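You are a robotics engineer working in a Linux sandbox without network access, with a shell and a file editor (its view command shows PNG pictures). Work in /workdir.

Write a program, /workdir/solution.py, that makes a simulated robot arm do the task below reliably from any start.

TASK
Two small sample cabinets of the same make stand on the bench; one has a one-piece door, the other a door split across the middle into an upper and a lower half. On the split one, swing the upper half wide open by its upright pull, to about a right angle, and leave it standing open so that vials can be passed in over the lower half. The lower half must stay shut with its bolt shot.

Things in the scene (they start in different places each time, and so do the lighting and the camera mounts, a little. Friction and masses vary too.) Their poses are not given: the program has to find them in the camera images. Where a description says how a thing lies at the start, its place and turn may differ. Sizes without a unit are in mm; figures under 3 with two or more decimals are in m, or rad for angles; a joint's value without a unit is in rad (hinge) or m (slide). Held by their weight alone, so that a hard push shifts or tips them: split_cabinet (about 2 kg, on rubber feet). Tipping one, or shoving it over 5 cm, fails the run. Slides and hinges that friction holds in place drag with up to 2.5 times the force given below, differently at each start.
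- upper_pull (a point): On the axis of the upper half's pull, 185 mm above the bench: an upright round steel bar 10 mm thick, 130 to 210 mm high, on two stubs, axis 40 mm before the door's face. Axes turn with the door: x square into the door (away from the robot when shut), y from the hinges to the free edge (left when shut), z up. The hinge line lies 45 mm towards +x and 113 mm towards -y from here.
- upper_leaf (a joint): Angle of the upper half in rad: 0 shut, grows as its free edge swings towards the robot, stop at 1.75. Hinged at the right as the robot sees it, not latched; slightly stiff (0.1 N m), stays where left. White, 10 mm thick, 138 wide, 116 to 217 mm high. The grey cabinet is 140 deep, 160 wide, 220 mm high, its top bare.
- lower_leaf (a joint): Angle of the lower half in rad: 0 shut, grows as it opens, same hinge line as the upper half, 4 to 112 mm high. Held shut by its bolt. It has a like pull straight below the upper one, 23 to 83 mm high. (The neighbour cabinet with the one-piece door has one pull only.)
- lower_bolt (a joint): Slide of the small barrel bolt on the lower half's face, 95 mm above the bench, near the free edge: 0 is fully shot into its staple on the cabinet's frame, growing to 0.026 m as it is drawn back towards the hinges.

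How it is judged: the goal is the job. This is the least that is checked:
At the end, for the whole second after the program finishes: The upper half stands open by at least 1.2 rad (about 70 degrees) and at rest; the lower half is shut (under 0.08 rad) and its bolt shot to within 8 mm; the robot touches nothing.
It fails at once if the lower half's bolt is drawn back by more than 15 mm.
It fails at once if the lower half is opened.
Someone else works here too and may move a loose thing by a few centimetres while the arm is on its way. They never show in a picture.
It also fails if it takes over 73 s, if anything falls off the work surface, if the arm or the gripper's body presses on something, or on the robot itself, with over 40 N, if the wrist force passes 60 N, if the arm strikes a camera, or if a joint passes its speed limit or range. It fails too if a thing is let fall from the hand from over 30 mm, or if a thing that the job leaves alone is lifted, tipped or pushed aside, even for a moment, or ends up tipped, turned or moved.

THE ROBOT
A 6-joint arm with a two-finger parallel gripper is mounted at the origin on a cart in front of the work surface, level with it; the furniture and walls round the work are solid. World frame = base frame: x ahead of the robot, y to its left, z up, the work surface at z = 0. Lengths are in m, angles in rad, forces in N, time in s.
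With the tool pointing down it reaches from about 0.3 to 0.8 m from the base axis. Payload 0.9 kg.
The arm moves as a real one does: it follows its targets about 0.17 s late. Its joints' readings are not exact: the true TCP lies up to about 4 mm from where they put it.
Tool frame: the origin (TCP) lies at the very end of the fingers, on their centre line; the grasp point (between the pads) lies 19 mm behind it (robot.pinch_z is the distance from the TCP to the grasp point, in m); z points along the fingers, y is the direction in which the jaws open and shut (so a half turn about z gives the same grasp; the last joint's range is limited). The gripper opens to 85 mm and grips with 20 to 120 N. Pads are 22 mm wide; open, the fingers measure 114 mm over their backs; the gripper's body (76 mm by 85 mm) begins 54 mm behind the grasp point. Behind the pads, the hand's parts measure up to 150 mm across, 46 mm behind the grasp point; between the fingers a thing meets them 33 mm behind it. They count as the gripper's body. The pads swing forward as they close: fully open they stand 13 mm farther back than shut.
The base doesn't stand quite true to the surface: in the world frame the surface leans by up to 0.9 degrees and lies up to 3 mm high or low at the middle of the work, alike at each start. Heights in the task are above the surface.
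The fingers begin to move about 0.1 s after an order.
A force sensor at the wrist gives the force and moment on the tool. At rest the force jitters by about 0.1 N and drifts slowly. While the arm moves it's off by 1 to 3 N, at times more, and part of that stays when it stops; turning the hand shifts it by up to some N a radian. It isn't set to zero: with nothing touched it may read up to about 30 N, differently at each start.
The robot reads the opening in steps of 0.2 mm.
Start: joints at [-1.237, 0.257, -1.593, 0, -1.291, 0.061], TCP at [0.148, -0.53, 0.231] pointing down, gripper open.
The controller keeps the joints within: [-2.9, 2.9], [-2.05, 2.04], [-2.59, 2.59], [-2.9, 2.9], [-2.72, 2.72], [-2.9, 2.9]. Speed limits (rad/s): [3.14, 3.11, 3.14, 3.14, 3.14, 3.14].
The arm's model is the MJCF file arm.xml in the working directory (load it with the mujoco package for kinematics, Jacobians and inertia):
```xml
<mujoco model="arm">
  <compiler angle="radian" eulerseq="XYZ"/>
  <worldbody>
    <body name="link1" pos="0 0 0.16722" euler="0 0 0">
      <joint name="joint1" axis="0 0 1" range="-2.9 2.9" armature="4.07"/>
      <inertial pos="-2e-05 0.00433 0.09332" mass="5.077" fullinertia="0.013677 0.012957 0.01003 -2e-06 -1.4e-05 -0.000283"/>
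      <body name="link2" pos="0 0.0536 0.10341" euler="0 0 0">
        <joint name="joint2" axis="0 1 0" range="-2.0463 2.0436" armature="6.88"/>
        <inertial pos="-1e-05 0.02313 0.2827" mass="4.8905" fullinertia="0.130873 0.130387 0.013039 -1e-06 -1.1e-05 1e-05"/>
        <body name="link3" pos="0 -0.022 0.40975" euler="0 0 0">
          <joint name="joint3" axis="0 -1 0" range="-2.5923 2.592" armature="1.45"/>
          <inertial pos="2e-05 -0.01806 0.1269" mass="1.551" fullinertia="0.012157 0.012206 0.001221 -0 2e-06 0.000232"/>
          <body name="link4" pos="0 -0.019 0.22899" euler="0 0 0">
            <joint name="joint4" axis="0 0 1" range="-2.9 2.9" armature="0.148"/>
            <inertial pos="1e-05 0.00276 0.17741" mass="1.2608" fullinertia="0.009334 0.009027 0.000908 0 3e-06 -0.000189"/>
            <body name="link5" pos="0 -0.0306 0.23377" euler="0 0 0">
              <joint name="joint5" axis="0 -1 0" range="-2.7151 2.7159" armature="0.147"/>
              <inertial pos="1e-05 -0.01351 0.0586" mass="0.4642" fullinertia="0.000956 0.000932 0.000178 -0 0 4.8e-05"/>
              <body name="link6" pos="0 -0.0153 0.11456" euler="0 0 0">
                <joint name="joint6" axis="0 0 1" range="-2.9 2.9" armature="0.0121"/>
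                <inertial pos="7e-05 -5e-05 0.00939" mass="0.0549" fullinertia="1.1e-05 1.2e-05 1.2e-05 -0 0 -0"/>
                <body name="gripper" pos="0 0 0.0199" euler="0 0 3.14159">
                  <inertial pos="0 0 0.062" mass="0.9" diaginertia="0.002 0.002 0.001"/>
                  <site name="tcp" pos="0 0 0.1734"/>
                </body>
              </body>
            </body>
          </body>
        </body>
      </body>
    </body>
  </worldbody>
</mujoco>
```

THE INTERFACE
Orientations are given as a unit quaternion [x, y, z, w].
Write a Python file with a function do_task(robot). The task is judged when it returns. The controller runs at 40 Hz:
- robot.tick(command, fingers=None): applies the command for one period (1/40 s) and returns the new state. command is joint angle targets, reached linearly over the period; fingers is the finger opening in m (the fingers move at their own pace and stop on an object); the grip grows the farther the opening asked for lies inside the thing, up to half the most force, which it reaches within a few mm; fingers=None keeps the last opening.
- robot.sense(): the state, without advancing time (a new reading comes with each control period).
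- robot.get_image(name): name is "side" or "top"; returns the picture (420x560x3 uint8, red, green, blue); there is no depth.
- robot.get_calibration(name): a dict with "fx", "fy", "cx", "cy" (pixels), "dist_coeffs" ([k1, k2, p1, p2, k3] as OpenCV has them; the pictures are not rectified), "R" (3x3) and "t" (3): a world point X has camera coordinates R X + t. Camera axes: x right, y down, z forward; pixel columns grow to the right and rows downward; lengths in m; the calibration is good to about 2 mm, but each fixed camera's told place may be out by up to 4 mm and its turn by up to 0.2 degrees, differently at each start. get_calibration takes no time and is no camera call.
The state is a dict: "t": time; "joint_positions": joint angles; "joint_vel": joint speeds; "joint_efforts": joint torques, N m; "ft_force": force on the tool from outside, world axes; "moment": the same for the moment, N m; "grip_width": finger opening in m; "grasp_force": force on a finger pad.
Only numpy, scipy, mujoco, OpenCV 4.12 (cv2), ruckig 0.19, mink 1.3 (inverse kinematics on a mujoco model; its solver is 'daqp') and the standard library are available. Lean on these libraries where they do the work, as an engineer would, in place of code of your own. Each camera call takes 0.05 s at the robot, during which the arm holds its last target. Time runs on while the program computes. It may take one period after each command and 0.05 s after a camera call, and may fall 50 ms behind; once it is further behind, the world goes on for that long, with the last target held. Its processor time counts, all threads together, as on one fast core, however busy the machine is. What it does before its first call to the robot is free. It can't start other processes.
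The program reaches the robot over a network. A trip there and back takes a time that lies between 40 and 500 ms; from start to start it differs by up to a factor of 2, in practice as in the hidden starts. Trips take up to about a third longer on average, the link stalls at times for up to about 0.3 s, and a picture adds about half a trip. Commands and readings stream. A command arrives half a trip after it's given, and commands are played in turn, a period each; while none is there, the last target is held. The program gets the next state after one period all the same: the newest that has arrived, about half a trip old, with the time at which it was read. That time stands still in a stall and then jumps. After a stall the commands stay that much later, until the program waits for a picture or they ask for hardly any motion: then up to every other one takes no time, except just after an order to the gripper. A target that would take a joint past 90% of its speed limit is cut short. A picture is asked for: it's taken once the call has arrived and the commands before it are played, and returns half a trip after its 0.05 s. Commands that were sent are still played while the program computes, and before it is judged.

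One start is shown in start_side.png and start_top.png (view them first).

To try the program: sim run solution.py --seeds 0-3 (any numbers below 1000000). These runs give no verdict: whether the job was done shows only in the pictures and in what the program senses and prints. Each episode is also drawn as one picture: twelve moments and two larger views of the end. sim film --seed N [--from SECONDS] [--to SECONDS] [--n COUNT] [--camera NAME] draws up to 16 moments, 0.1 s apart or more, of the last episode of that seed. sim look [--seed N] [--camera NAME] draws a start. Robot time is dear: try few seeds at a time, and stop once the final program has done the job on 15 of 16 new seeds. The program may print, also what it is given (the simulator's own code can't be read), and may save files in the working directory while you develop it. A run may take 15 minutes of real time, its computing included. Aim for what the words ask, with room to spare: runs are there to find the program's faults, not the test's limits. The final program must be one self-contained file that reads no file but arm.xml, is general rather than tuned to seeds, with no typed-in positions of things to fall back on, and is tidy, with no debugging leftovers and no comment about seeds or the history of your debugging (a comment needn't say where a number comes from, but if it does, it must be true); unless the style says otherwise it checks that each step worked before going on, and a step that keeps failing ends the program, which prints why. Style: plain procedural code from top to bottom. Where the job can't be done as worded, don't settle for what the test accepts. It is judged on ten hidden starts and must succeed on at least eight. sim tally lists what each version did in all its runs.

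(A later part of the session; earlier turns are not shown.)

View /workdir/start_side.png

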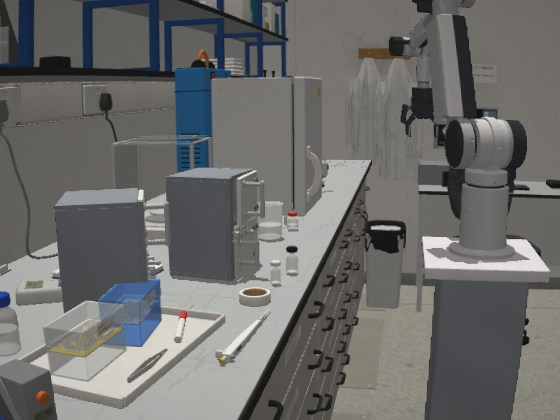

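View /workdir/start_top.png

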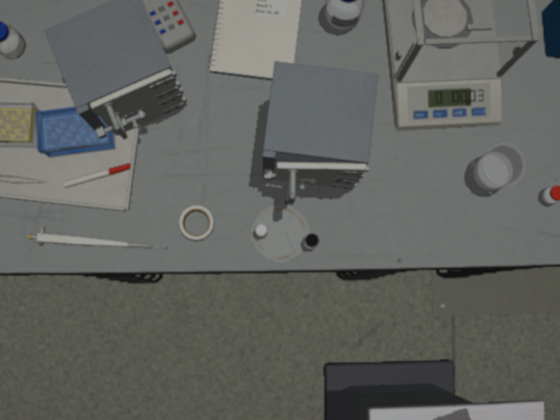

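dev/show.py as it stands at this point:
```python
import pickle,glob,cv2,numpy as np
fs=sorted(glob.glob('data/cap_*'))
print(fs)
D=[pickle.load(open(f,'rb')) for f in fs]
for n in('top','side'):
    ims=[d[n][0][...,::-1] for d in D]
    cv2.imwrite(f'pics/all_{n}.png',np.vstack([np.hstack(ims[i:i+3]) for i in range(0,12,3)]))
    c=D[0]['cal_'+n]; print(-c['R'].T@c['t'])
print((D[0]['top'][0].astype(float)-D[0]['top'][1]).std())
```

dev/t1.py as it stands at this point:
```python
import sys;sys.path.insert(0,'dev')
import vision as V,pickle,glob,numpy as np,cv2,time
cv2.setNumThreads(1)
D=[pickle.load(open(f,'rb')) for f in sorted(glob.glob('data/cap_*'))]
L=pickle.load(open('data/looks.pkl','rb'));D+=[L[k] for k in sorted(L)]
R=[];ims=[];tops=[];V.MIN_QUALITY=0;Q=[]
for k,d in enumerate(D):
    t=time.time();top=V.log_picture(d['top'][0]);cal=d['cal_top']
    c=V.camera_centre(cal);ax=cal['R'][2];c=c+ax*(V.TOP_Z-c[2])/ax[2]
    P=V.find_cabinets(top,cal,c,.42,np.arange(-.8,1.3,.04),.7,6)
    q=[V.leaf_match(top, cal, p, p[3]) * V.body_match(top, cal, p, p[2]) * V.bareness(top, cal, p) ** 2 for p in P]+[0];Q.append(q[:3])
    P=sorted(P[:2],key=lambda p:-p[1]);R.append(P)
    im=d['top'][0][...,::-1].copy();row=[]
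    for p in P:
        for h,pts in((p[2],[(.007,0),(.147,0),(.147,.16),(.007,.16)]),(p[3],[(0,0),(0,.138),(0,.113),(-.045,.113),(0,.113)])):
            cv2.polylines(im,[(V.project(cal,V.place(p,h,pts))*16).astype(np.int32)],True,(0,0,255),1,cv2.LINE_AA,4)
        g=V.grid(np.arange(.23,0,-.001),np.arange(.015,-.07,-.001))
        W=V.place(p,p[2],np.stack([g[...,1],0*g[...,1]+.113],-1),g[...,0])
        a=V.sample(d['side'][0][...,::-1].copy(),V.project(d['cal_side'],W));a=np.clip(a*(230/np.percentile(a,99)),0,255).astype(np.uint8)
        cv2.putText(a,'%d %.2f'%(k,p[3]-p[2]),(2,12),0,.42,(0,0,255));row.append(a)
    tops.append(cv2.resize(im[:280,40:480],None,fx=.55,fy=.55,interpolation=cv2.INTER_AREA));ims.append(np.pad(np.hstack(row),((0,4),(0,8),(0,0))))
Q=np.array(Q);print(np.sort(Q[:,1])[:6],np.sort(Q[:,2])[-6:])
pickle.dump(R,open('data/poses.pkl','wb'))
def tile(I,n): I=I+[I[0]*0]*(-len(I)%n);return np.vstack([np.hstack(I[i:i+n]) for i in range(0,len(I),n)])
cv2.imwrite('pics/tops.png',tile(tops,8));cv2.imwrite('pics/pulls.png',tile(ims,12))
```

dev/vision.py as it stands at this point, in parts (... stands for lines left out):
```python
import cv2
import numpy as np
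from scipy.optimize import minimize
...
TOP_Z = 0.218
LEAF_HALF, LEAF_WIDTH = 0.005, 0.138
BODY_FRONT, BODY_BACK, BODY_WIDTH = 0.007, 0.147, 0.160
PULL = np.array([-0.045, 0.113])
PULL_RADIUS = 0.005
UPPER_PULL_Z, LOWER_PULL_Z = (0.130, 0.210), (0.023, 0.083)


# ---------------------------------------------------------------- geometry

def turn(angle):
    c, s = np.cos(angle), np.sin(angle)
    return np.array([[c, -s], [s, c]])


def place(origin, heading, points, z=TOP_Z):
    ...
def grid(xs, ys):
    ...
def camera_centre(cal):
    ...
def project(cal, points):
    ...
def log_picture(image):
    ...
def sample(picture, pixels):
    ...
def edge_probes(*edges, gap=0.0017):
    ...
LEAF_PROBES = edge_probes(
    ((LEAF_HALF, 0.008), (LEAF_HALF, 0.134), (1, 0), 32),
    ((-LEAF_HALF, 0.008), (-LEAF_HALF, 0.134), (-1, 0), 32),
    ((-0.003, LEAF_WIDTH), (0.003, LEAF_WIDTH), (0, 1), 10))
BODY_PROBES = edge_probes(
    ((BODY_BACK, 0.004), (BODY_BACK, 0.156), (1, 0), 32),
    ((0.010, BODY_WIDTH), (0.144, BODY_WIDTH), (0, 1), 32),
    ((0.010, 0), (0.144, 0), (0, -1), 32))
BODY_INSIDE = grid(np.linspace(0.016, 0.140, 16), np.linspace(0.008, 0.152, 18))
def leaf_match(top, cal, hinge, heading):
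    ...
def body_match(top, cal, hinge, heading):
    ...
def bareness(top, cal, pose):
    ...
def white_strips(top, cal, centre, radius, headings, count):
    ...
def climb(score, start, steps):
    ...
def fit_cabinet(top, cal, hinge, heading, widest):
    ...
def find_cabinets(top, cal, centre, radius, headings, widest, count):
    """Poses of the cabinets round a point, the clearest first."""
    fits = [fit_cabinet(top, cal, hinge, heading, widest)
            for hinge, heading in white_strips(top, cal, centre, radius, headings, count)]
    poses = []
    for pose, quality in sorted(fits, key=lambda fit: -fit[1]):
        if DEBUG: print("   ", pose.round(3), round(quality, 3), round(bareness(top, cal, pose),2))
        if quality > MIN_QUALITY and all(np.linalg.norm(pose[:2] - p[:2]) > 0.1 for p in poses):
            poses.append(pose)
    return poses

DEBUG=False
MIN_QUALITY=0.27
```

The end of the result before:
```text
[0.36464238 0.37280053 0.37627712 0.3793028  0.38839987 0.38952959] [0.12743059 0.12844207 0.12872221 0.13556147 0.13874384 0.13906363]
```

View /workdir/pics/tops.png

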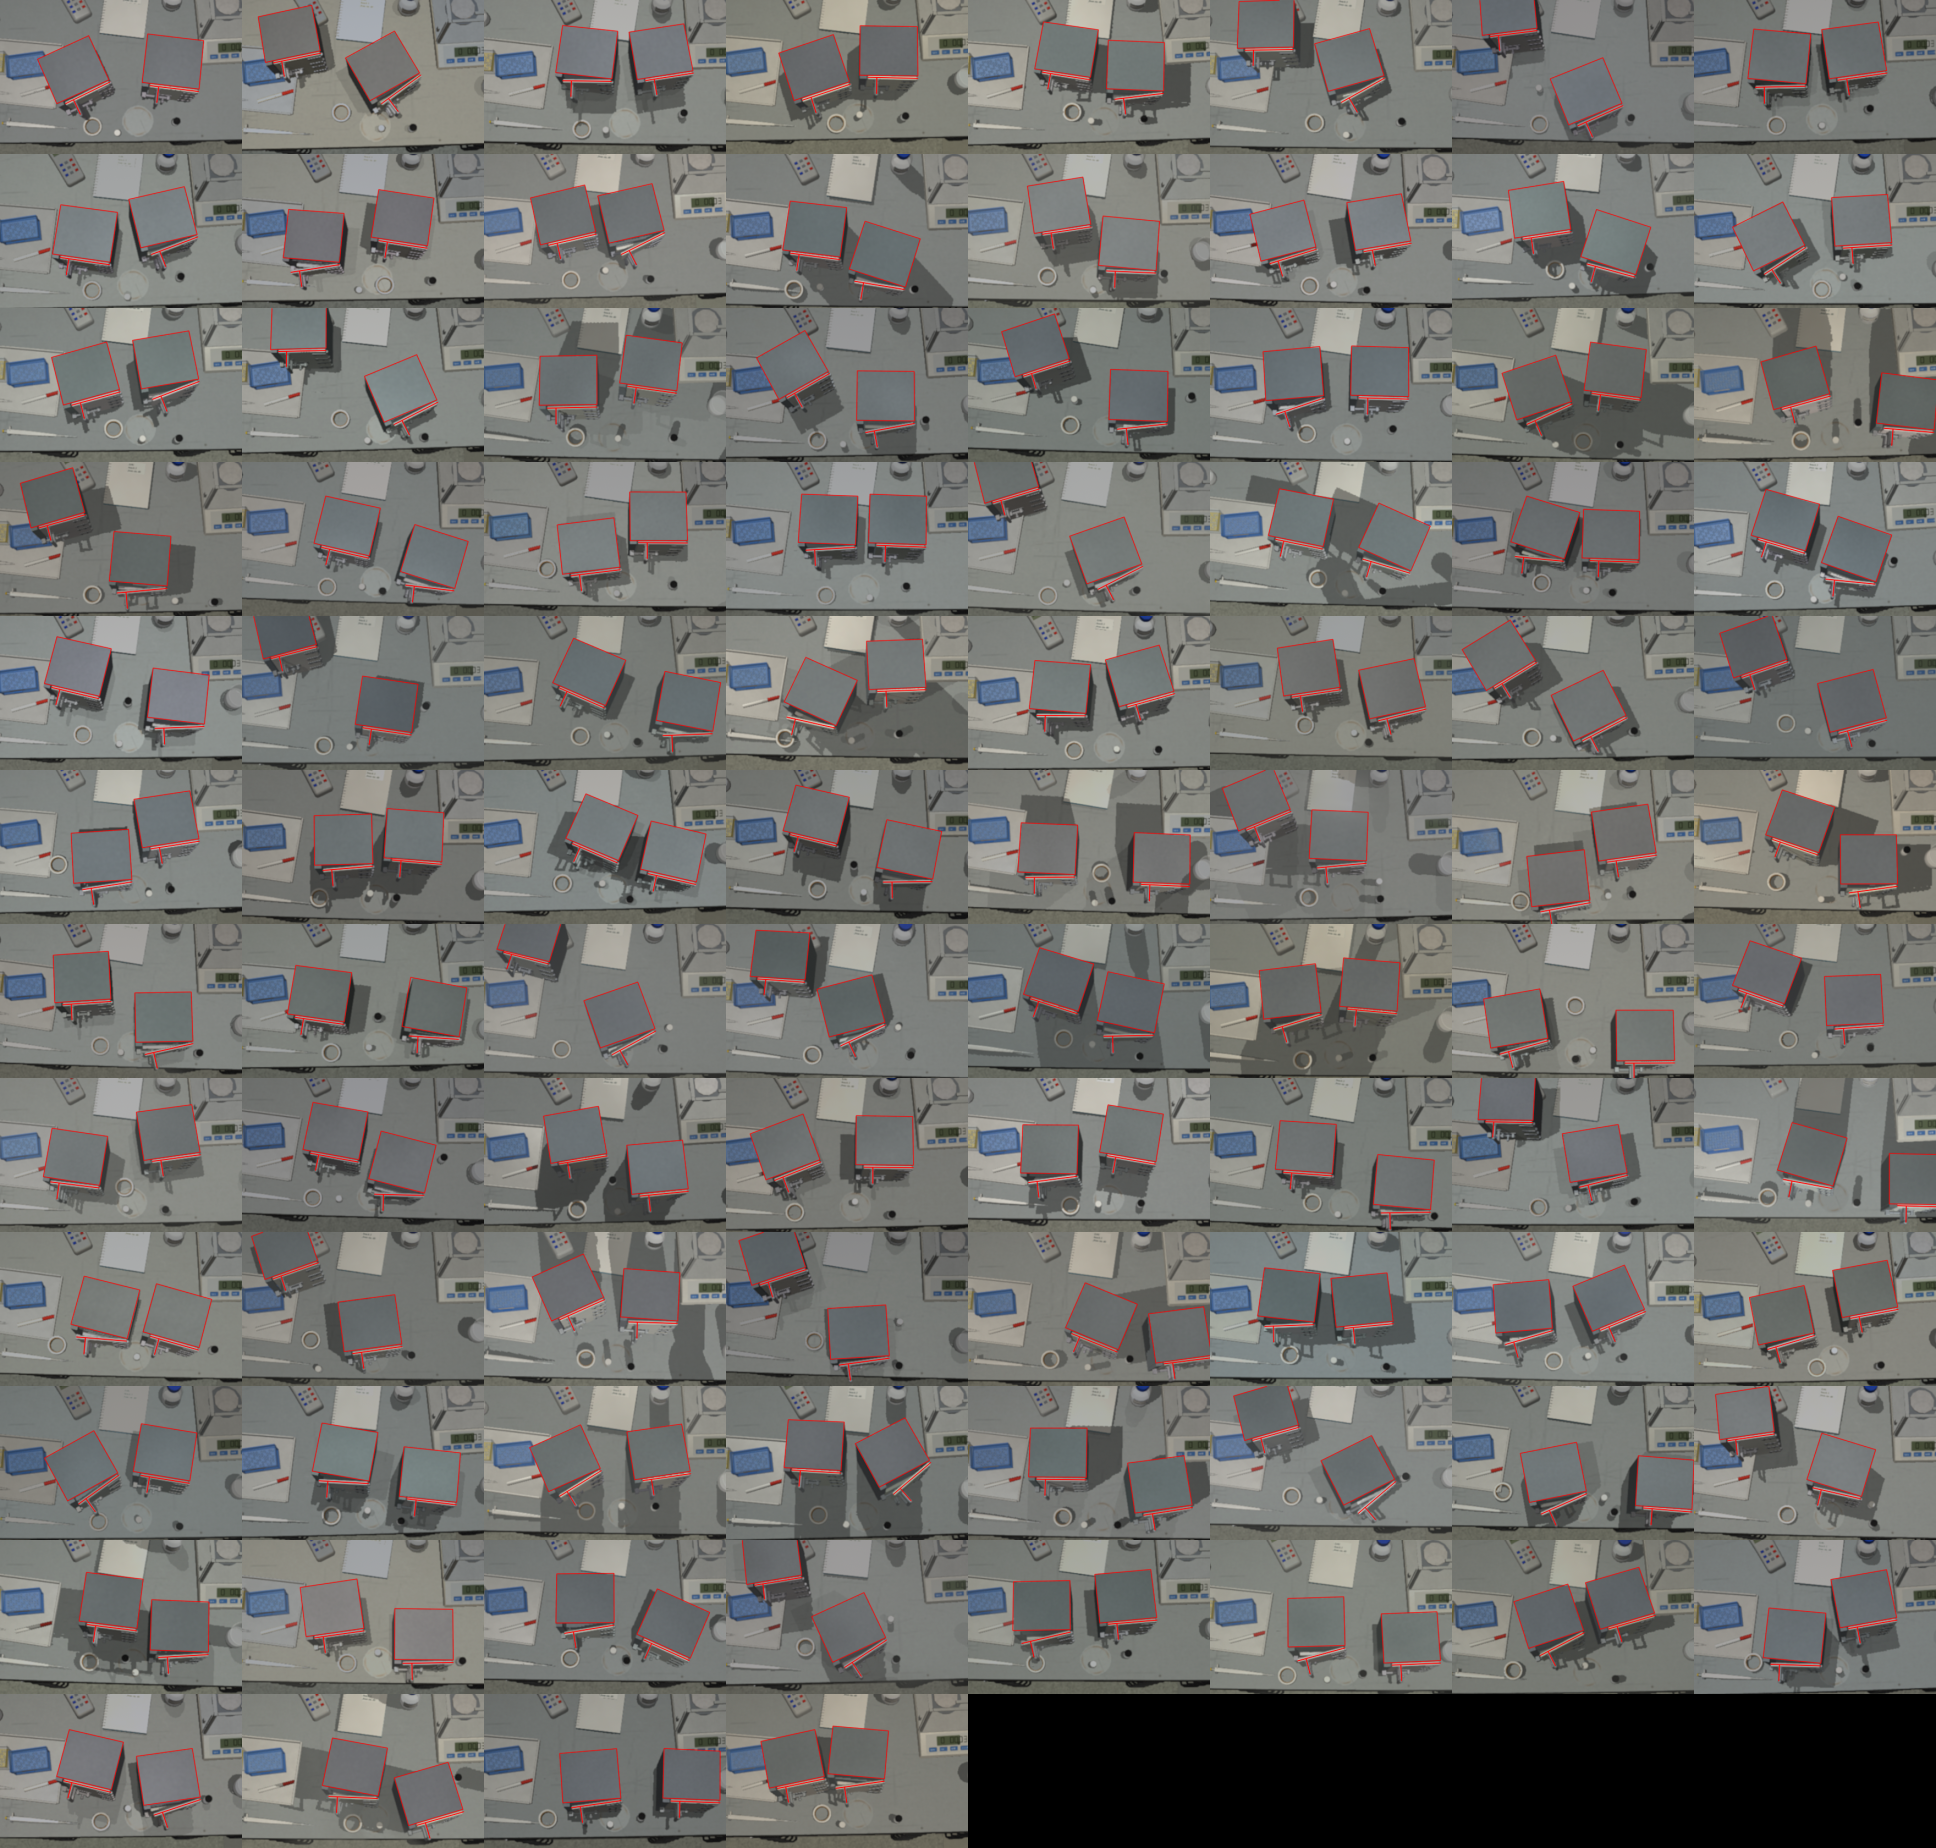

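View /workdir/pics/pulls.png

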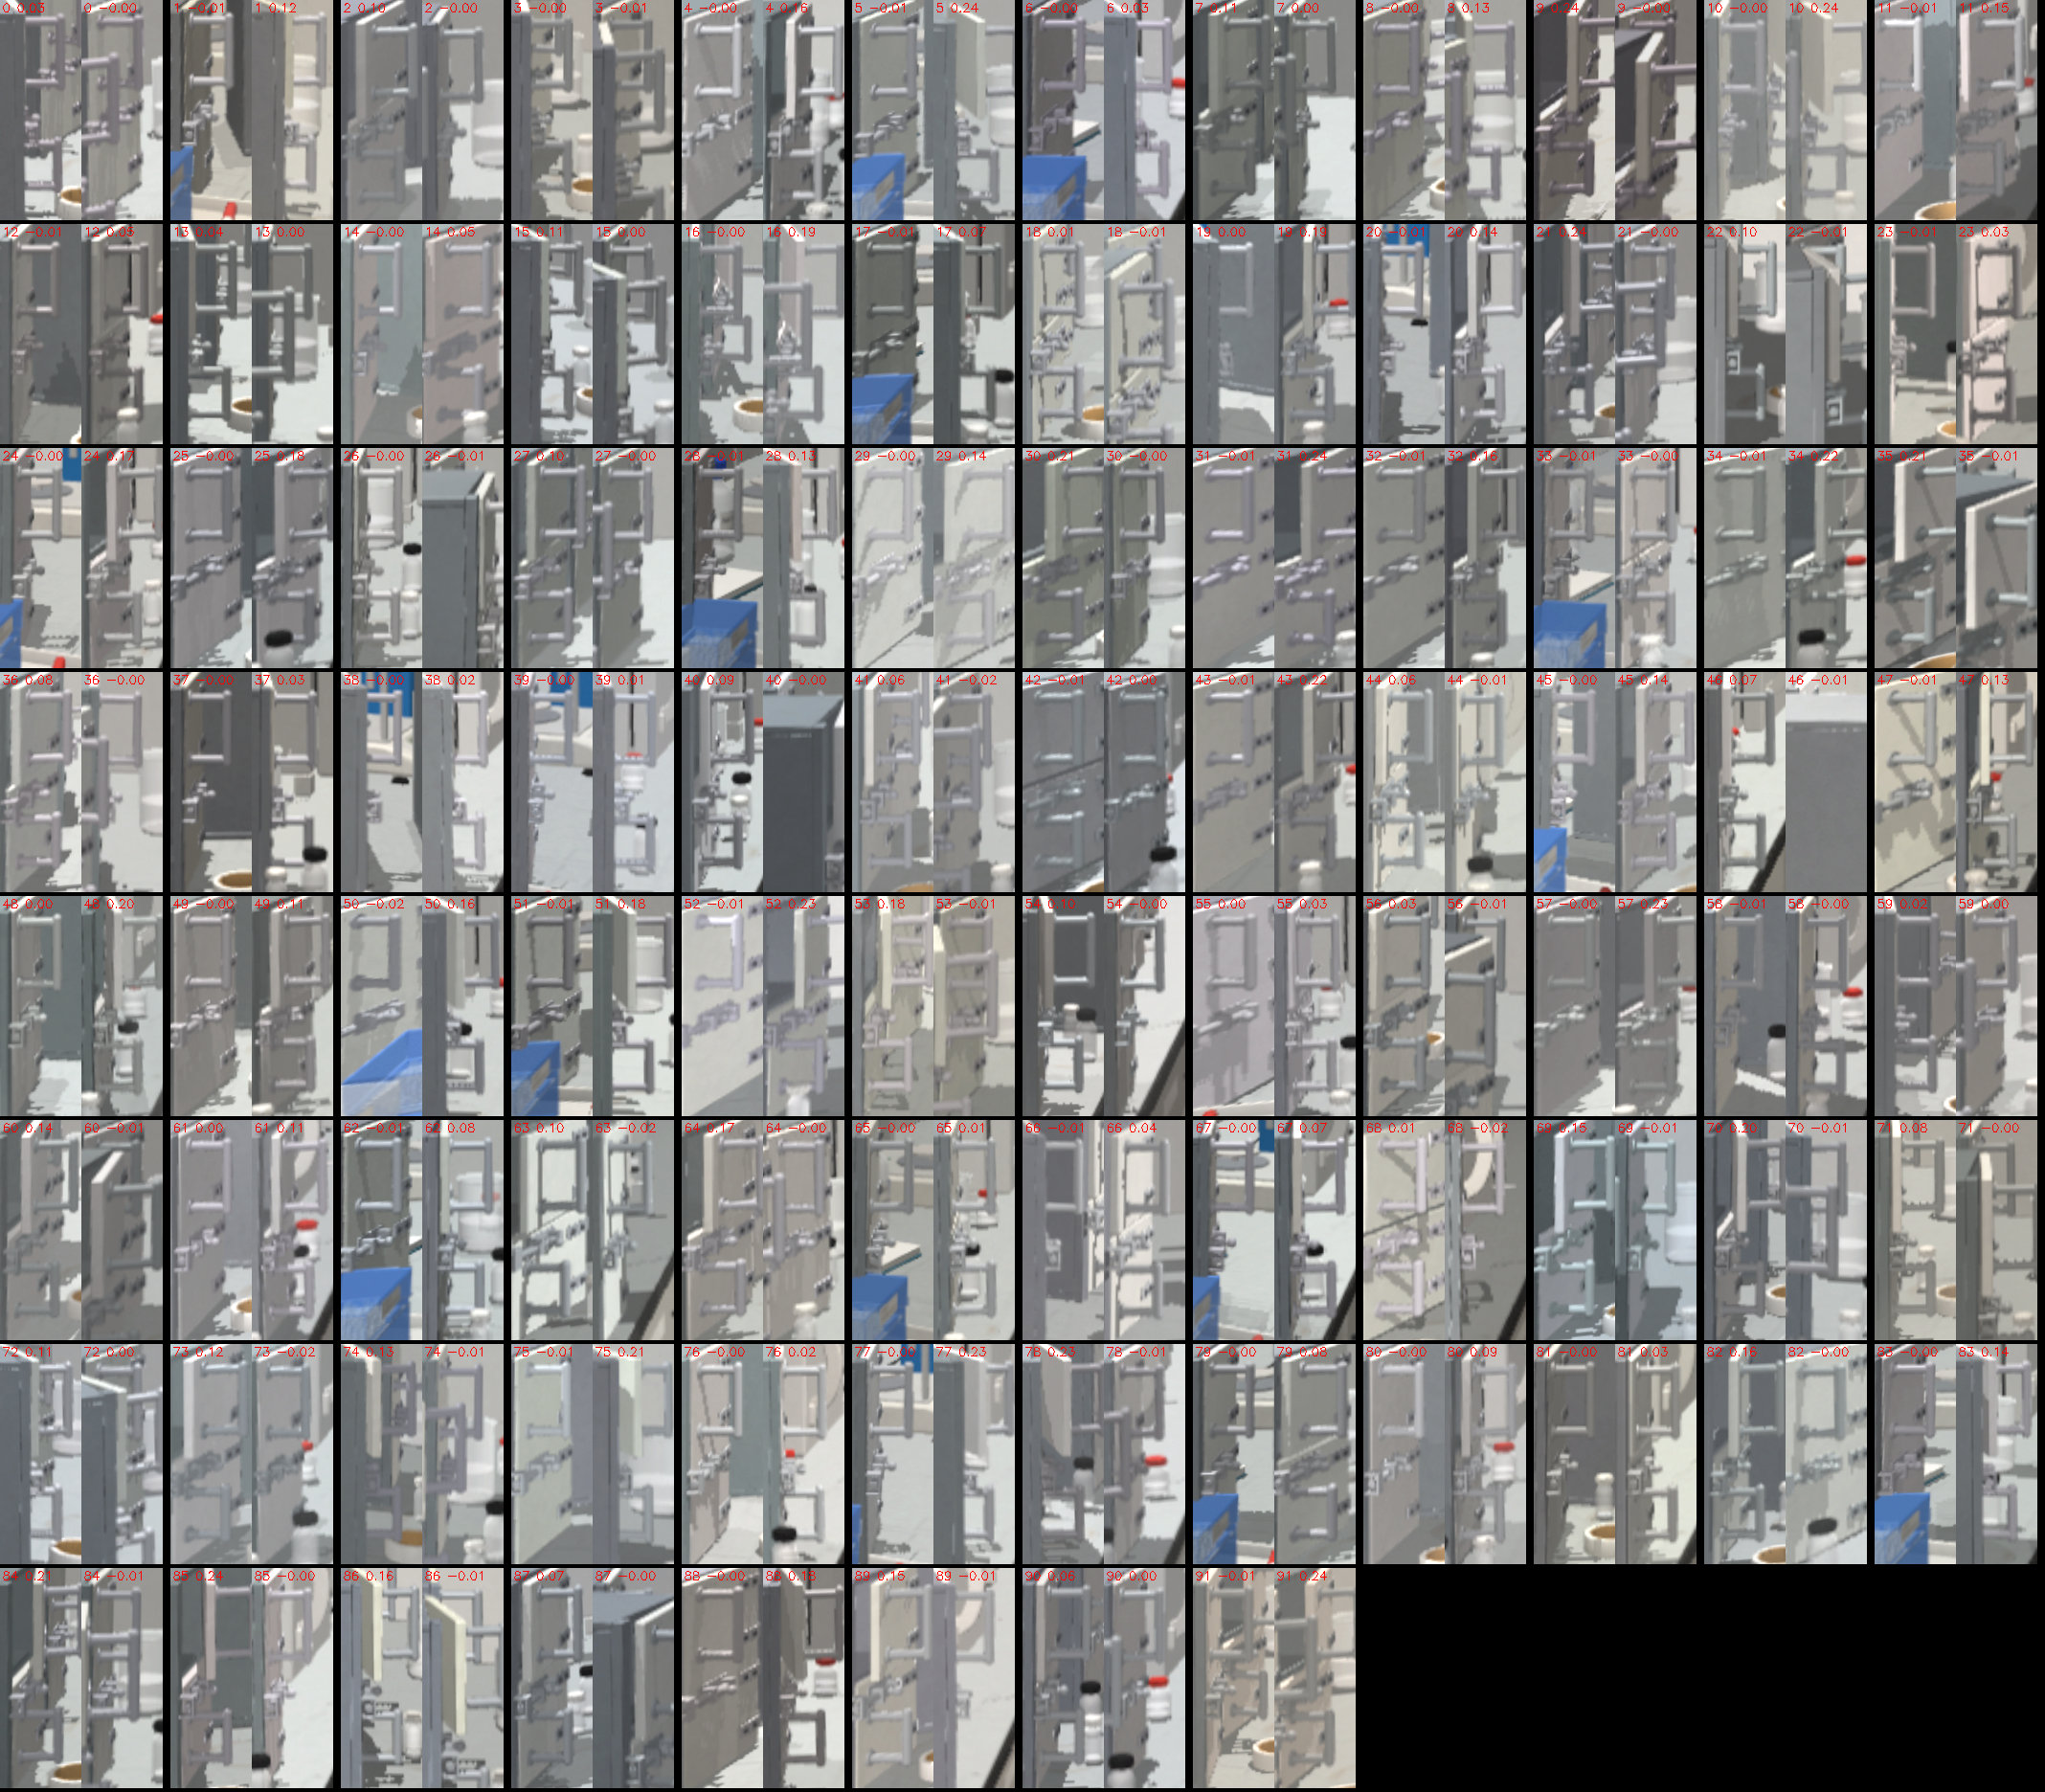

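```bash
cd /workdir; cat >> dev/vision.py <<'E'


def in_view(cal, points, blocker):
    """Share of the points that the cabinet `blocker` does not hide from a camera."""
    rays = np.linspace(points, camera_centre(cal), 150)
    local = (rays[..., :2] - blocker[:2]) @ turn(blocker[2])
    hit = ((local > [-LEAF_HALF, 0]) & (local < [BODY_BACK, BODY_WIDTH])).all(-1) & (rays[..., 2] < TOP_Z)
    return 1 - hit.any(0).mean()


def lower_pull_evidence(side, cal, pose, other):
    """Positive if the side picture shows a lower pull on a cabinet, negative if
    it shows none, and near zero if the other cabinet hides the place."""
    def on_pull_plane(xz):
        return place(pose, pose[2], np.stack([xz[..., 0], np.full(xz.shape[:-1], PULL[1])], -1), xz[..., 1])

    low, high = LOWER_PULL_Z
    xs, zs = np.arange(-0.066, 0.006, 0.001), np.arange(low - 0.016, high + 0.016, 0.001)
    patch = cv2.GaussianBlur(sample(side, project(cal, on_pull_plane(grid(xs, zs)))), (0, 0), 1.0)
    across_bar, across_stub = (np.linalg.norm(g, axis=-1) for g in np.gradient(patch, axis=(0, 1)))
    upright = (across_bar - across_stub) / (across_bar + across_stub + 0.02)

    def edge(x0, x1, z0, z1, sign):
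        """Mean alignment along one edge of the pull, for each trial shift of the whole pull."""
        i0, i1 = np.searchsorted(xs, [x0 - 0.0085, x1 + 0.0085])
        j0, j1 = np.searchsorted(zs, [z0 - 0.0085, z1 + 0.0085])
        box = np.ones((i1 - i0 - 16, j1 - j0 - 16), np.float32)
        return sign * cv2.matchTemplate(upright[i0:i1, j0:j1], box, cv2.TM_CCORR) / box.size

    bar = sum(edge(x - 0.001, x + 0.001, low + 0.012, high - 0.012, 1)
              for x in (PULL[0] - PULL_RADIUS, PULL[0] + PULL_RADIUS)) / 2
    stubs = [sum(edge(-0.038, -0.014, z - 0.001, z + 0.001, -1) for z in (mid - 0.004, mid + 0.004)) / 2
             for mid in (low + 0.006, high - 0.006)]
    parts = np.array([bar] + stubs)
    match = ((parts.mean(0) + parts.min(0)) / 2).max()
    return match, in_view(cal, on_pull_plane(grid([-0.045, -0.03, -0.015], [low, high])), other)
E
cat > dev/t2.py <<'E'
import sys;sys.path.insert(0,'dev')
import vision as V,pickle,glob,numpy as np,cv2,time
D=[pickle.load(open(f,'rb')) for f in sorted(glob.glob('data/cap_*'))]
L=pickle.load(open('data/looks.pkl','rb'));D+=[L[k] for k in sorted(L)]
R=pickle.load(open('data/poses.pkl','rb'))
man={3:0,18:0,26:0,33:1,39:1,42:0,58:1,65:1,68:0,38:1,76:1,59:0}
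A=[];B=[]
for k,(d,P) in enumerate(zip(D,R)):
    s=V.log_picture(d['side'][0]);aj=[p[3]-p[2] for p in P];t=man.get(k,int(np.argmax(aj)))
    e=[V.lower_pull_evidence(s,d['cal_side'],P[i],P[1-i]) for i in(t,1-t)]
    A.append(e[0]+(k,t,aj[t]));B.append(e[1]+(k,1-t,aj[1-t]))
np.set_printoptions(suppress=True,precision=3)
A=np.array(A);B=np.array(B)
print(A[np.argsort(A[:,0])][:14]);print(B[np.argsort(-B[:,0])][:14]);print(np.median(A[:,0]),np.median(B[:,0]),B[:,4].mean(),B[:,4].std(),B[:,4].max(),A[:,1].min())
ev=lambda M:(M[:,0]-.25)*M[:,1]
m=ev(A)-ev(B);print(np.sort(m)[:8],np.argsort(m)[:8])
E
python dev/t2.py
```

```text
[[ 0.19   1.    74.     0.     0.129]
 [ 0.223  1.    11.     1.     0.147]
 [ 0.24   1.     1.     1.     0.116]
 [ 0.276  1.     6.     1.     0.034]
 [ 0.288  1.    80.     1.     0.094]
 [ 0.289  1.    72.     0.     0.115]
 [ 0.289  1.    52.     1.     0.233]
 [ 0.29   1.    15.     0.     0.112]
 [ 0.291  1.     5.     1.     0.236]
 [ 0.291  1.    70.     0.     0.202]
 [ 0.297  1.    73.     0.     0.118]
 [ 0.3    1.    75.     1.     0.21 ]
 [ 0.303  1.    87.     0.     0.067]
 [ 0.303  1.    31.     1.     0.239]]
[[ 0.221  0.333 18.     1.    -0.006]
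 [ 0.184  0.333  9.     1.    -0.004]
 [ 0.162  1.    74.     1.    -0.006]
 [ 0.157  0.333 60.     1.    -0.005]
 [ 0.151  1.    51.     0.    -0.006]
 [ 0.148  1.    17.     0.    -0.005]
 [ 0.147  1.    86.     1.    -0.011]
 [ 0.145  0.    35.     1.    -0.006]
 [ 0.136  1.     5.     0.    -0.005]
 [ 0.132  1.    84.     1.    -0.01 ]
 [ 0.123  1.    83.     0.    -0.005]
 [ 0.109  1.    65.     0.    -0.002]
 [ 0.104  1.    38.     0.    -0.004]
 [ 0.095  1.    62.     0.    -0.006]]
0.40778782963752747 0.02828595507889986 -0.005220792625362776 0.005053625822249974 0.0040261358328179606 1.0
[0.028 0.053 0.102 0.148 0.154 0.164 0.167 0.195] [74 87 35 26  5 60 56 11]
```

```bash
cd /workdir; cat > dev/t3.py <<'E'
import sys;sys.path.insert(0,'dev')
import vision as V,pickle,numpy as np,mujoco,mink,time
from scipy.spatial.transform import Rotation as Ro
from scipy.spatial.distance import cdist
R=pickle.load(open('data/poses.pkl','rb'))
man={3:0,18:0,26:0,33:1,39:1,42:0,58:1,65:1,68:0,38:1,76:1,59:0}
m=mujoco.MjModel.from_xml_path('arm.xml');c=mink.Configuration(m);T=mink.FrameTask('tcp','site',1,.3,lm_damping=0)
q0=np.array([-1.237, 0.257, -1.593, 0, -1.291, 0.061]);c.update(q0);print(c.get_transform_frame_to_world('tcp','site').as_matrix().round(3))
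def ik(q,p,Rm,n):
    c.update(q);T.set_target(mink.SE3.from_rotation_and_translation(mink.SO3.from_matrix(Rm),p))
    for i in range(n): c.integrate_inplace(mink.solve_ik(c,[T],1,'daqp',damping=1e-5),1)
    return c.q.copy(),np.linalg.norm(T.compute_error(c))
tilt=np.radians(25)
def ori(h,s):
    z=np.array([np.sin(tilt),0,-np.cos(tilt)]);y=np.array([0,s,0]);return Ro.from_euler('z',h).as_matrix()@np.c_[np.cross(y,z),y,z]
for s in(1,-1):
  Q=[];E=0;dq=0;t=time.time()
  for k,P in enumerate(R):
    t_=man.get(k,int(np.argmax([p[3]-p[2] for p in P])));p=P[t_]
    q=q0.copy();q[0]=np.arctan2(p[1]+.1,p[0]-.1);q[5]=0 if s==1 else 1.5
    for i,h in enumerate(np.linspace(p[3],p[2]+1.57,16)):
        Rm=ori(h,s);qn,e=ik(q,V.place(p,h,V.PULL,.19)+Rm[:,2]*.019,Rm,4 if i else 20);E=max(E,e)
        if i:dq=max(dq,np.abs(qn-q).max()/.1)
        q=qn;Q.append(q)
  Q=np.array(Q);print(s,Q.min(0).round(2),Q.max(0).round(2),E,dq,time.time()-t)
C=[]
for k,P in enumerate(R):
    t_=man.get(k,int(np.argmax([p[3]-p[2] for p in P])));p=P[t_];o=P[1-t_]
    N=np.vstack([V.place(o,o[2],V.grid(np.linspace(-.005,.147,30),np.linspace(0,.16,30))).reshape(-1,3),V.place(o,o[2],V.grid(np.linspace(-.05,0,10),[.108,.118])).reshape(-1,3)])
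    H=V.grid(np.linspace(-.07,-.025,8),np.linspace(.068,.158,12)).reshape(-1,2)
    C.append([cdist(V.place(p,p[2]+a,H),N).min() for a in(p[3]-p[2],1.3,1.4,1.5,1.57)]+[k])
C=np.array(C);np.set_printoptions(suppress=True);print(C[np.argsort(C[:,4])][:10].round(3),C[:,0].min())
E
python dev/t3.py
```

```text
[[ 0.269 -0.963  0.     0.148]
 [-0.963 -0.269 -0.001 -0.53 ]
 [ 0.001 -0.    -1.     0.232]
 [ 0.     0.     0.     1.   ]]
1 [-0.53 -0.79 -2.59 -2.83 -1.41 -2.9 ] [ 1.2   0.52 -1.49  0.49  1.3   2.9 ] 0.7144428096723963 20.955126876810038 1.385383129119873
-1 [-0.25 -0.49 -2.44 -0.52 -1.41 -2.23] [ 1.08  0.52 -1.49  0.49 -0.61  1.59] 1.908316028371387e-11 2.4215148182063206 1.3360192775726318
[[ 0.096  0.001  0.001  0.     0.002 72.   ]
 [ 0.13   0.024  0.015  0.006  0.003 74.   ]
 [ 0.119  0.029  0.022  0.014  0.007 82.   ]
 [ 0.101  0.031  0.024  0.017  0.012  3.   ]
 [ 0.109  0.042  0.032  0.023  0.017 86.   ]
 [ 0.142  0.043  0.035  0.025  0.017  0.   ]
 [ 0.113  0.039  0.032  0.025  0.02  22.   ]
 [ 0.132  0.045  0.036  0.028  0.021 15.   ]
 [ 0.151  0.047  0.038  0.028  0.021 59.   ]
 [ 0.12   0.05   0.041  0.031  0.025 53.   ]] 0.05205447428086326
```

```bash
cd /workdir; python - <<'E'
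v=open('dev/vision.py').read()
v=v[v.index("# ---------------------------------------------------------------- geometry"):]
v=v.replace("DEBUG=False\nMIN_QUALITY=0.27\n","").replace("""        if DEBUG: print("   ", pose.round(3), round(quality, 3), round(bareness(top, cal, pose),2))\n""","")
v=v.replace("""    return match, in_view(cal, on_pull_plane(grid([-0.045, -0.03, -0.015], [low, high])), other)
""","""    return (match - PULL_MATCH) * in_view(cal, on_pull_plane(grid([-0.045, -0.03, -0.015], [low, high])), other)
""")
head='''"""Swing open the upper half of the split cabinet's door by its pull.

Both cabinets are located in the top picture by the white top edge of the door
and the outline of the body. The split one is the one that stands ajar or shows
a lower pull in the side picture. The hand takes the pull from above, leaning
back so that the top camera still sees the door, centres on it by touch, and
carries it round the hinge line while yielding to any radial force.
"""
import cv2
import mink
import mujoco
import numpy as np
import ruckig
from scipy.optimize import minimize
from scipy.spatial.transform import Rotation

# Cabinet geometry, in frames with their origin on the hinge line: x into the
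# door, y towards the free edge. A cabinet's pose is the array
# [hinge x, hinge y, heading of the body, heading of the (upper) door].
TOP_Z = 0.218
LEAF_HALF, LEAF_WIDTH = 0.005, 0.138
BODY_FRONT, BODY_BACK, BODY_WIDTH = 0.007, 0.147, 0.160
PULL = np.array([-0.045, 0.113])
PULL_RADIUS = 0.005
UPPER_PULL_Z, LOWER_PULL_Z = (0.130, 0.210), (0.023, 0.083)

MIN_QUALITY = 0.22      # least fit quality that counts as a cabinet
PULL_MATCH = 0.18       # outline match above which a lower pull is more likely there than not

DT = 1 / 40
GRASP_Z = 0.190
LEAN = np.radians(25)   # the hand leans back from the door by this much
HOVER = 0.09            # stand-off from the grasp, along the fingers
JAWS_WIDE, JAWS_LOOSE, JAWS_SHUT = 0.036, 0.026, 0.008
GOAL_ANGLE, LEAST_ANGLE = np.pi / 2, 1.3
TIME_LIMIT = 73.0

MODEL = mujoco.MjModel.from_xml_path("arm.xml")
ARM = mink.Configuration(MODEL)
TCP_TASK = mink.FrameTask("tcp", "site", position_cost=1.0, orientation_cost=0.3)


class StepFailed(Exception):
    pass


'''
tail=open('dev/motion.py').read() if False else ''
open('dev/part1.py','w').write(head+v)
E
cat > dev/part2.py <<'E'


def survey(robot):
    """Poses of the split cabinet and of its neighbour."""
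    top_cal, side_cal = robot.get_calibration("top"), robot.get_calibration("side")
    eye, axis = camera_centre(top_cal), np.asarray(top_cal["R"])[2]
    middle = eye + axis * (TOP_Z - eye[2]) / axis[2]
    for _ in range(3):
        top, side = log_picture(robot.get_image("top")), log_picture(robot.get_image("side"))
        poses = find_cabinets(top, top_cal, middle, 0.42, np.arange(-0.9, 1.3, 0.04), 0.7, 6)[:2]
        if len(poses) < 2:
            why = f"found {len(poses)} of the two cabinets"
            continue
        # Only the split door can stand ajar: the one-piece door is bolted.
        evidence = [lower_pull_evidence(side, side_cal, pose, other) + 3 * np.clip(pose[3] - pose[2] - 0.01, 0, 0.1)
                    for pose, other in (poses, poses[::-1])]
        print("cabinets", np.round(poses, 3).tolist(), "evidence of a split door", np.round(evidence, 2))
        if abs(evidence[0] - evidence[1]) > 0.04:
            return poses if evidence[0] > evidence[1] else poses[::-1]
        why = "cannot tell which cabinet has the split door"
    raise StepFailed(why)


def find_again(top, cal, pose):
    """Present pose of a cabinet last seen or expected at `pose`, or None if it is not visible."""
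    middle = place(pose, pose[3], [0, LEAF_WIDTH / 2])
    found = find_cabinets(top, cal, middle, 0.17, pose[3] + np.arange(-0.48, 0.5, 0.04), pose[3] - pose[2] + 0.5, 4)
    return next((p for p in found if np.linalg.norm(p[:2] - pose[:2]) < 0.09), None)


def look_again(robot, split, neighbour):
    """Fresh poses of both cabinets; the neighbour keeps its pose if the arm hides it."""
    cal = robot.get_calibration("top")
    for _ in range(2):
        top = log_picture(robot.get_image("top"))
        new_split, new_neighbour = find_again(top, cal, split), find_again(top, cal, neighbour)
        if new_split is not None:
            return new_split, neighbour if new_neighbour is None else new_neighbour
    raise StepFailed("lost sight of the split cabinet")


# ------------------------------------------------------------------ motion

def pull_xy(pose):
    return pose[:2] + turn(pose[3]) @ PULL


def hand_axes(heading):
    """Tool axes for a door heading: fingers down and towards the door, jaws along it."""
    return Rotation.from_euler("yz", [-LEAN, heading]).as_matrix() @ np.diag([1, -1, -1])


def solve_joints(q, position, axes):
    ARM.update(q)
    TCP_TASK.set_target(mink.SE3.from_rotation_and_translation(mink.SO3.from_matrix(axes), position))
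    for _ in range(40):
        ARM.integrate_inplace(mink.solve_ik(ARM, [TCP_TASK], 1.0, "daqp", damping=1e-5), 1.0)
        if np.linalg.norm(TCP_TASK.compute_error(ARM)) < 2e-5:
            return ARM.q.copy()
    raise StepFailed(f"the arm cannot reach {position.round(3)}")


def joints_at_pull(robot, q, pose, stand_off=0.0):
    """Joints that put the grasp point on the pull, or `stand_off` short of it."""
    axes = hand_axes(pose[3])
    return solve_joints(q, np.r_[pull_xy(pose), GRASP_Z] + axes[:, 2] * (robot.pinch_z - stand_off), axes)


def profile(start, end, speed, acceleration):
    """A smooth rest-to-rest motion, sampled at the control rate."""
    start, end = np.atleast_1d(start, end)
    n = len(start)
    goal, path = ruckig.InputParameter(n), ruckig.Trajectory(n)
    goal.current_position, goal.target_position = start.tolist(), end.tolist()
    goal.max_velocity, goal.max_acceleration, goal.max_jerk = [speed] * n, [acceleration] * n, [6 * acceleration] * n
    goal.synchronization = ruckig.Synchronization.Phase
    ruckig.Ruckig(n).calculate(goal, path)
    return np.array([path.at_time(min(t, path.duration))[0] for t in np.arange(DT, path.duration + 2 * DT, DT)])


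def hold(robot, q, seconds, fingers=None):
    """Hold a target; returns the mean wrist force."""
    return np.mean([robot.tick(q, fingers)["ft_force"] for _ in range(round(seconds / DT))], 0)


def settle(robot, q):
    """Hold a target until the readings show the arm at rest on it."""
    for _ in range(round(3 / DT)):
        state = robot.tick(q)
        if np.abs(state["joint_positions"] - q).max() < 0.002 and np.abs(state["joint_vel"]).max() < 0.012:
            return
    raise StepFailed("the arm does not settle on its target")


def set_jaws(robot, q, opening):
    for _ in range(round(3 / DT)):
        if abs(robot.tick(q, opening)["grip_width"] - opening) < 0.002:
            return
    raise StepFailed("the jaws do not open as ordered")


def move_joints(robot, q, target, fingers=None):
    for point in profile(q, target, 1.3, 2.5):
        robot.tick(point, fingers)
    return target


def travel_to_cabinet(robot, split):
    """Draw the hand in, swing it round clear of the bench, and reach out above the pull."""
    q = np.array(robot.sense()["joint_positions"])
    tucked = np.array([q[0], -0.35, -1.85, 0, -1.5, q[5]])
    q = move_joints(robot, q, tucked, JAWS_WIDE)
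    x, y = pull_xy(split)
    facing = np.r_[np.arctan2(y, x), tucked[1:5], np.arctan2(y, x) - split[3]]
    hover = joints_at_pull(robot, facing, split, HOVER)
    q = move_joints(robot, q, np.r_[hover[0], tucked[1:5], hover[5]])
    q = move_joints(robot, q, hover)
    settle(robot, q)
    return q


def back_off(robot, q, pose, stand_off=0.0):
    """Withdraw along the fingers to the hover pose."""
    for s, in profile(stand_off, HOVER, 0.12, 0.4):
        q = joints_at_pull(robot, q, pose, s)
        robot.tick(q)
    settle(robot, q)
    return q


def lower_onto_pull(robot, q, pose):
    """Slide the open jaws down round the pull; returns the joints and the stand-off reached."""
    zero = hold(robot, q, 0.2)
    quick = profile(HOVER, 0.045, 0.1, 0.4)
    for s, in np.vstack([quick, profile(0.045, 0.0, 0.025, 0.2)]):
        q = joints_at_pull(robot, q, pose, s)
        if np.linalg.norm(robot.tick(q)["ft_force"] - zero) > 7:
            return q, s
    settle(robot, q)
    return q, 0.0


def grip_pull(robot, q, pose):
    """Close slowly until a pad touches the pull, centre the hand on it and grip.
    Returns the joints, the pose corrected by the touch, and the force reading with nothing touched."""
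    zero = hold(robot, q, 0.3)
    along = np.r_[turn(pose[3])[:, 1], 0]
    offset, opening, pushes = 0.0, JAWS_WIDE, []
    while opening > JAWS_SHUT:
        opening -= 0.005 * DT
        state = robot.tick(q, opening)
        pushes.append((state["ft_force"] - zero) @ along)
        push = np.mean(pushes[-2:])
        if abs(push) > 0.7:
            offset = np.sign(push) * max(state["grip_width"] / 2 - PULL_RADIUS, 0)
            opening = state["grip_width"] + 0.001
            break
    print(f"pull felt {1000 * offset:.1f} mm to the side")
    shift = np.r_[along[:2], 0, 0]
    for s, in profile(0.0, offset, 0.02, 0.2):
        q = joints_at_pull(robot, q, pose + s * shift)
        robot.tick(q, opening)
    settle(robot, q)
    for width in np.arange(opening, JAWS_SHUT, -0.015 * DT):
        robot.tick(q, width)
    hold(robot, q, 0.9, JAWS_SHUT)
    return q, pose + offset * shift, zero


def hand_outline():
    """Points on the hand's sides, jaws loose, in tool axes about the grasp point."""
    behind = np.linspace(-0.019, 0.054, 12)
    half_x = np.interp(behind, [0.019, 0.030, 0.048, 0.054], [0.011, 0.020, 0.020, 0.038])
    half_y = np.interp(behind, [0.019, 0.046], [JAWS_LOOSE / 2 + 0.015, 0.075])
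    return np.vstack([np.c_[a * half_x, b * half_y, -behind] for a in (-1, 0, 1) for b in np.linspace(-1, 1, 11)])


def clearance(split, neighbour, angle):
    """Gap between the hand and the neighbour when the door is held open by `angle`."""
    pose = np.r_[split[:3], split[2] + angle]
    hand = np.r_[pull_xy(pose), GRASP_Z] + hand_outline() @ hand_axes(pose[3]).T
    local = np.c_[(hand[:, :2] - neighbour[:2]) @ turn(neighbour[2]), hand[:, 2]]
    body = [-LEAF_HALF, 0, 0], [BODY_BACK, BODY_WIDTH, TOP_Z + 0.002]
    pull = [PULL[0] - PULL_RADIUS, PULL[1] - PULL_RADIUS, 0], [0, PULL[1] + PULL_RADIUS, UPPER_PULL_Z[1]]
    return min(np.linalg.norm(local - np.clip(local, *box), axis=1).min() for box in (body, pull))
E
cat dev/part1.py dev/part2.py > dev/base.py
cat > dev/t4.py <<'E'
import sys;sys.path.insert(0,'dev')
import base as V,pickle,numpy as np,mujoco
R=pickle.load(open('data/poses.pkl','rb'))
man={3:0,18:0,26:0,33:1,39:1,42:0,58:1,65:1,68:0,38:1,76:1,59:0}
print(V.hand_axes(0).round(2))
class Rb:
    pinch_z=.0187
    def __init__(s): s.q=np.array([-1.237, 0.257, -1.593, 0, -1.291, 0.061]);s.L=[]
    def sense(s): return dict(joint_positions=s.q,joint_vel=s.q*0)
    def tick(s,q,f=None): s.q=q;s.L.append(q);return s.sense()
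C=[];Z=[]
for k,P in enumerate(R):
    t_=man.get(k,int(np.argmax([p[3]-p[2] for p in P])));p=P[t_];o=P[1-t_]
    C.append([V.clearance(p,o,a) for a in(1.2,1.3,1.4,1.5,1.57)]+[k])
    r=Rb();V.travel_to_cabinet(r,p);X=[]
    for q in r.L: V.ARM.update(q);X.append(V.ARM.data.site_xpos[0].copy())
    X=np.array(X);Z.append([X[X[:,0]>.3,2].min(),len(X)/40])
    if k==0: print(X[::10].round(2));print(R[72])
C=np.array(C);np.set_printoptions(suppress=True);print(C[np.argsort(C[:,4])][:10].round(3),np.min(Z,0),np.max(Z,0))
E
python dev/t4.py
```

```text
[[ 0.91  0.    0.42]
 [ 0.   -1.    0.  ]
 [ 0.42  0.   -0.91]]
[[ 0.15 -0.53  0.23]
 [ 0.14 -0.52  0.25]
 [ 0.13 -0.47  0.31]
 [ 0.1  -0.39  0.36]
 [ 0.09 -0.36  0.38]
 [ 0.09 -0.36  0.38]
 [ 0.11 -0.35  0.38]
 [ 0.19 -0.31  0.38]
 [ 0.28 -0.24  0.38]
 [ 0.34 -0.13  0.38]
 [ 0.37 -0.02  0.38]
 [ 0.35  0.1   0.38]
 [ 0.3   0.2   0.38]
 [ 0.25  0.26  0.38]
 [ 0.24  0.28  0.38]
 [ 0.24  0.28  0.38]
 [ 0.29  0.32  0.36]
 [ 0.37  0.39  0.31]
 [ 0.43  0.44  0.27]
 [ 0.44  0.45  0.25]]
[array([0.5618466 , 0.35900483, 0.50262082, 0.61719492]), array([ 0.53658058,  0.16291187, -0.17662288, -0.17322639])]
[[ 0.017  0.007  0.003  0.002  0.     0.   ]
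 [ 0.021  0.011  0.003  0.003  0.    15.   ]
 [ 0.003  0.003  0.003  0.     0.    72.   ]
 [ 0.003  0.003  0.003  0.     0.    74.   ]
 [ 0.013  0.012  0.003  0.003  0.    82.   ]
 [ 0.022  0.012  0.004  0.003  0.003 89.   ]
 [ 0.02   0.01   0.003  0.003  0.003 59.   ]
 [ 0.037  0.027  0.016  0.006  0.004 13.   ]
 [ 0.03   0.02   0.013  0.008  0.006 85.   ]
 [ 0.041  0.032  0.023  0.014  0.007 73.   ]] [0.25461932 4.35      ] [0.25461976 5.075     ]
```

```bash
cd /workdir; sed -i 's/GRASP_Z = 0.190/GRASP_Z = 0.196/' dev/part1.py; sed -i 's/np.interp(behind, \[0.019, 0.030, 0.048, 0.054\], \[0.011, 0.020, 0.020, 0.038\])/np.interp(behind, [0.019, 0.030], [0.011, 0.020])/' dev/part2.py; cat dev/part1.py dev/part2.py > dev/base.py; python dev/t4.py | tail -10
cat > dev/rec.py <<'E'


import pickle as _pk
class _Rec:
    def __init__(s,r): s.r=r;s.pinch_z=r.pinch_z;s.L=[];s.I=[];s.M=[]
    def tick(s,q,f=None):
        st=s.r.tick(q,f);s.L.append((np.array(q),f,st));return st
    def sense(s): return s.r.sense()
    def get_calibration(s,n): return s.r.get_calibration(n)
    def get_image(s,n):
        im=s.r.get_image(n);s.I.append((n,len(s.L),im));return im
    def mark(s,m): s.M.append((m,len(s.L)));print(m,round(s.r.sense()['t'],1))
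    def save(s,tag):
        c={n:s.r.get_calibration(n) for n in('top','side')};name='%s_%d'%(tag,abs(int(c['top']['t'][0]*1e6)))
        _pk.dump(dict(L=s.L,I=s.I,M=s.M,cal=c),open('/workdir/data/%s.pkl'%name,'wb'));print('saved',name)
E
cat > dev/e1.py <<'E'
def do_task(robot):
    robot=_Rec(robot)
    try:
        split,nb=survey(robot);robot.mark('surveyed')
        q=travel_to_cabinet(robot,split);robot.mark('hover')
        new,nb=look_again(robot,split,nb);print((new-split).round(4));robot.get_image('side')
        for p in profile(split,new,.1,.3): q=joints_at_pull(robot,q,p,HOVER);robot.tick(q)
        split=new;hold(robot,q,1);robot.mark('dry')
        for h, in profile(split[3],split[2]+1.57,.25,.4): q=joints_at_pull(robot,q,np.r_[split[:3],h],HOVER);robot.tick(q)
        hold(robot,q,1);robot.mark('dryback')
        for h, in profile(split[2]+1.57,split[3],1,2): q=joints_at_pull(robot,q,np.r_[split[:3],h],HOVER);robot.tick(q)
        settle(robot,q);robot.mark('lower')
        new,nb=look_again(robot,split,nb);print((new-split).round(4))
        q,s=lower_onto_pull(robot,q,split);print(s)
        new,nb=look_again(robot,split,nb);print((new-split).round(4));robot.get_image('side');robot.mark('grip')
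        q,pose,zero=grip_pull(robot,q,split);robot.mark('swing')
        new,nb=look_again(robot,split,nb);print((new-split).round(4))
        for h, in profile(split[3],split[2]+1.5,.25,.4): q=joints_at_pull(robot,q,np.r_[pose[:3],h]);robot.tick(q)
        pose[3]=h;hold(robot,q,1);robot.mark('release');ex=np.r_[split[:3],h]
        new,nb=look_again(robot,ex,nb);print((new-ex).round(4));robot.get_image('side')
        set_jaws(robot,q,JAWS_LOOSE);hold(robot,q,.5);robot.mark('back')
        q=back_off(robot,q,pose)
        new,nb=look_again(robot,ex,nb);print((new-ex).round(4));robot.mark('end')
    finally: robot.save('e1')
E
cat dev/base.py dev/rec.py dev/e1.py > dev/exp1.py; sim run dev/exp1.py --seeds 0-2
```

```text
[[ 0.006  0.006  0.006  0.001  0.    72.   ]
 [ 0.014  0.009  0.005  0.001  0.    74.   ]
 [ 0.023  0.015  0.011  0.005  0.004  0.   ]
 [ 0.024  0.017  0.011  0.007  0.004 15.   ]
 [ 0.026  0.018  0.012  0.008  0.004 82.   ]
 [ 0.026  0.019  0.013  0.008  0.007 59.   ]
 [ 0.036  0.028  0.021  0.014  0.011 89.   ]
 [ 0.03   0.026  0.021  0.015  0.012 86.   ]
 [ 0.043  0.035  0.026  0.018  0.014 73.   ]
 [ 0.033  0.027  0.022  0.017  0.015 53.   ]] [0.26061826 4.35      ] [0.26061976 5.075     ]
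seed 0: ran (50.13 s, 0.55 s of it while the program computed)
  peaks (forces smoothed over 0.04 s; joint_speed as a share of its limit): {'wrist_N': 12.06, 'joint_speed': 0.57}
  printed:
    cabinets [[0.581, 0.218, 0.281, 0.518], [0.661, 0.472, 0.013, 0.008]] evidence of a split door [ 0.41 -0.04]
    surveyed 1.6
    hover 7.2
    [ 0.     -0.0001  0.0007 -0.0004]
    dry 10.3
    dryback 17.4
    lower 20.4
    [-0.      0.     -0.0004 -0.0003]
    0.0
    [ 0.     -0.     -0.      0.0003]
    grip 26.9
    pull felt 2.3 mm to the side
    swing 35.3
    [ 0.0004 -0.0003  0.0029 -0.0007]
    release 42.8
    [ 0.002  -0.0002  0.0027 -0.0057]
    back 45.8
    [ 0.0007 -0.0006  0.0042 -0.0069]
    end 48.6
    saved e1_337963
seed 1: ran (52.26 s, 1.14 s of it while the program computed)
  peaks (forces smoothed over 0.04 s; joint_speed as a share of its limit): {'wrist_N': 10.94, 'joint_speed': 0.59}
  printed:
    cabinets [[0.547, 0.15, -0.028, -0.04], [0.534, 0.336, 0.307, 0.304]] evidence of a split door [-0.1  0.2]
    surveyed 1.4
    hover 7.2
    [ 0.0001 -0.      0.0014  0.0017]
    dry 10.2
    dryback 18.3
    lower 21.5
    [-0.      0.0001 -0.0007 -0.0002]
    0.0
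    [-0.      0.0001 -0.0013 -0.0003]
    grip 28.1
    pull felt -3.3 mm to the side
    swing 35.8
    [-0.0001  0.0001 -0.0003 -0.0078]
    release 44.6
    [ 0.001  -0.0009  0.0037 -0.0418]
    back 47.8
    [-0.0005 -0.0012 -0.0001 -0.0382]
    end 50.6
    saved e1_328409
seed 2: ran (45.4 s, 0.92 s of it while the program computed)
  peaks (forces smoothed over 0.04 s; joint_speed as a share of its limit): {'wrist_N': 28.44, 'joint_speed': 0.64}
  printed:
    cabinets [[0.517, 0.143, -0.069, 0.091], [0.562, 0.347, -0.185, -0.191]] evidence of a split door [ 0.55 -0.16]
    surveyed 1.0
    hover 6.4
    [ 0.      0.0001 -0.0018  0.    ]
    dry 8.8
    dryback 16.3
    lower 19.1
    [ 0.0001 -0.      0.0025  0.0007]
    0.0
    [ 0.0001 -0.0001  0.0035  0.0008]
    grip 24.6
    pull felt 0.0 mm to the side
    swing 31.4
    [-0.     -0.      0.0014 -0.0008]
    release 39.3
    [-0.0003  0.0002 -0.0009  0.0198]
    back 41.4
    [-0.0003  0.0003 -0.001   0.0209]
    end 43.8
    saved e1_341573
seed 0 drawn, picture: /workdir/pics/film_15_0.png
seed 1 drawn, picture: /workdir/pics/film_15_1.png
seed 2 drawn, picture: /workdir/pics/film_15_2.png
3 run
```

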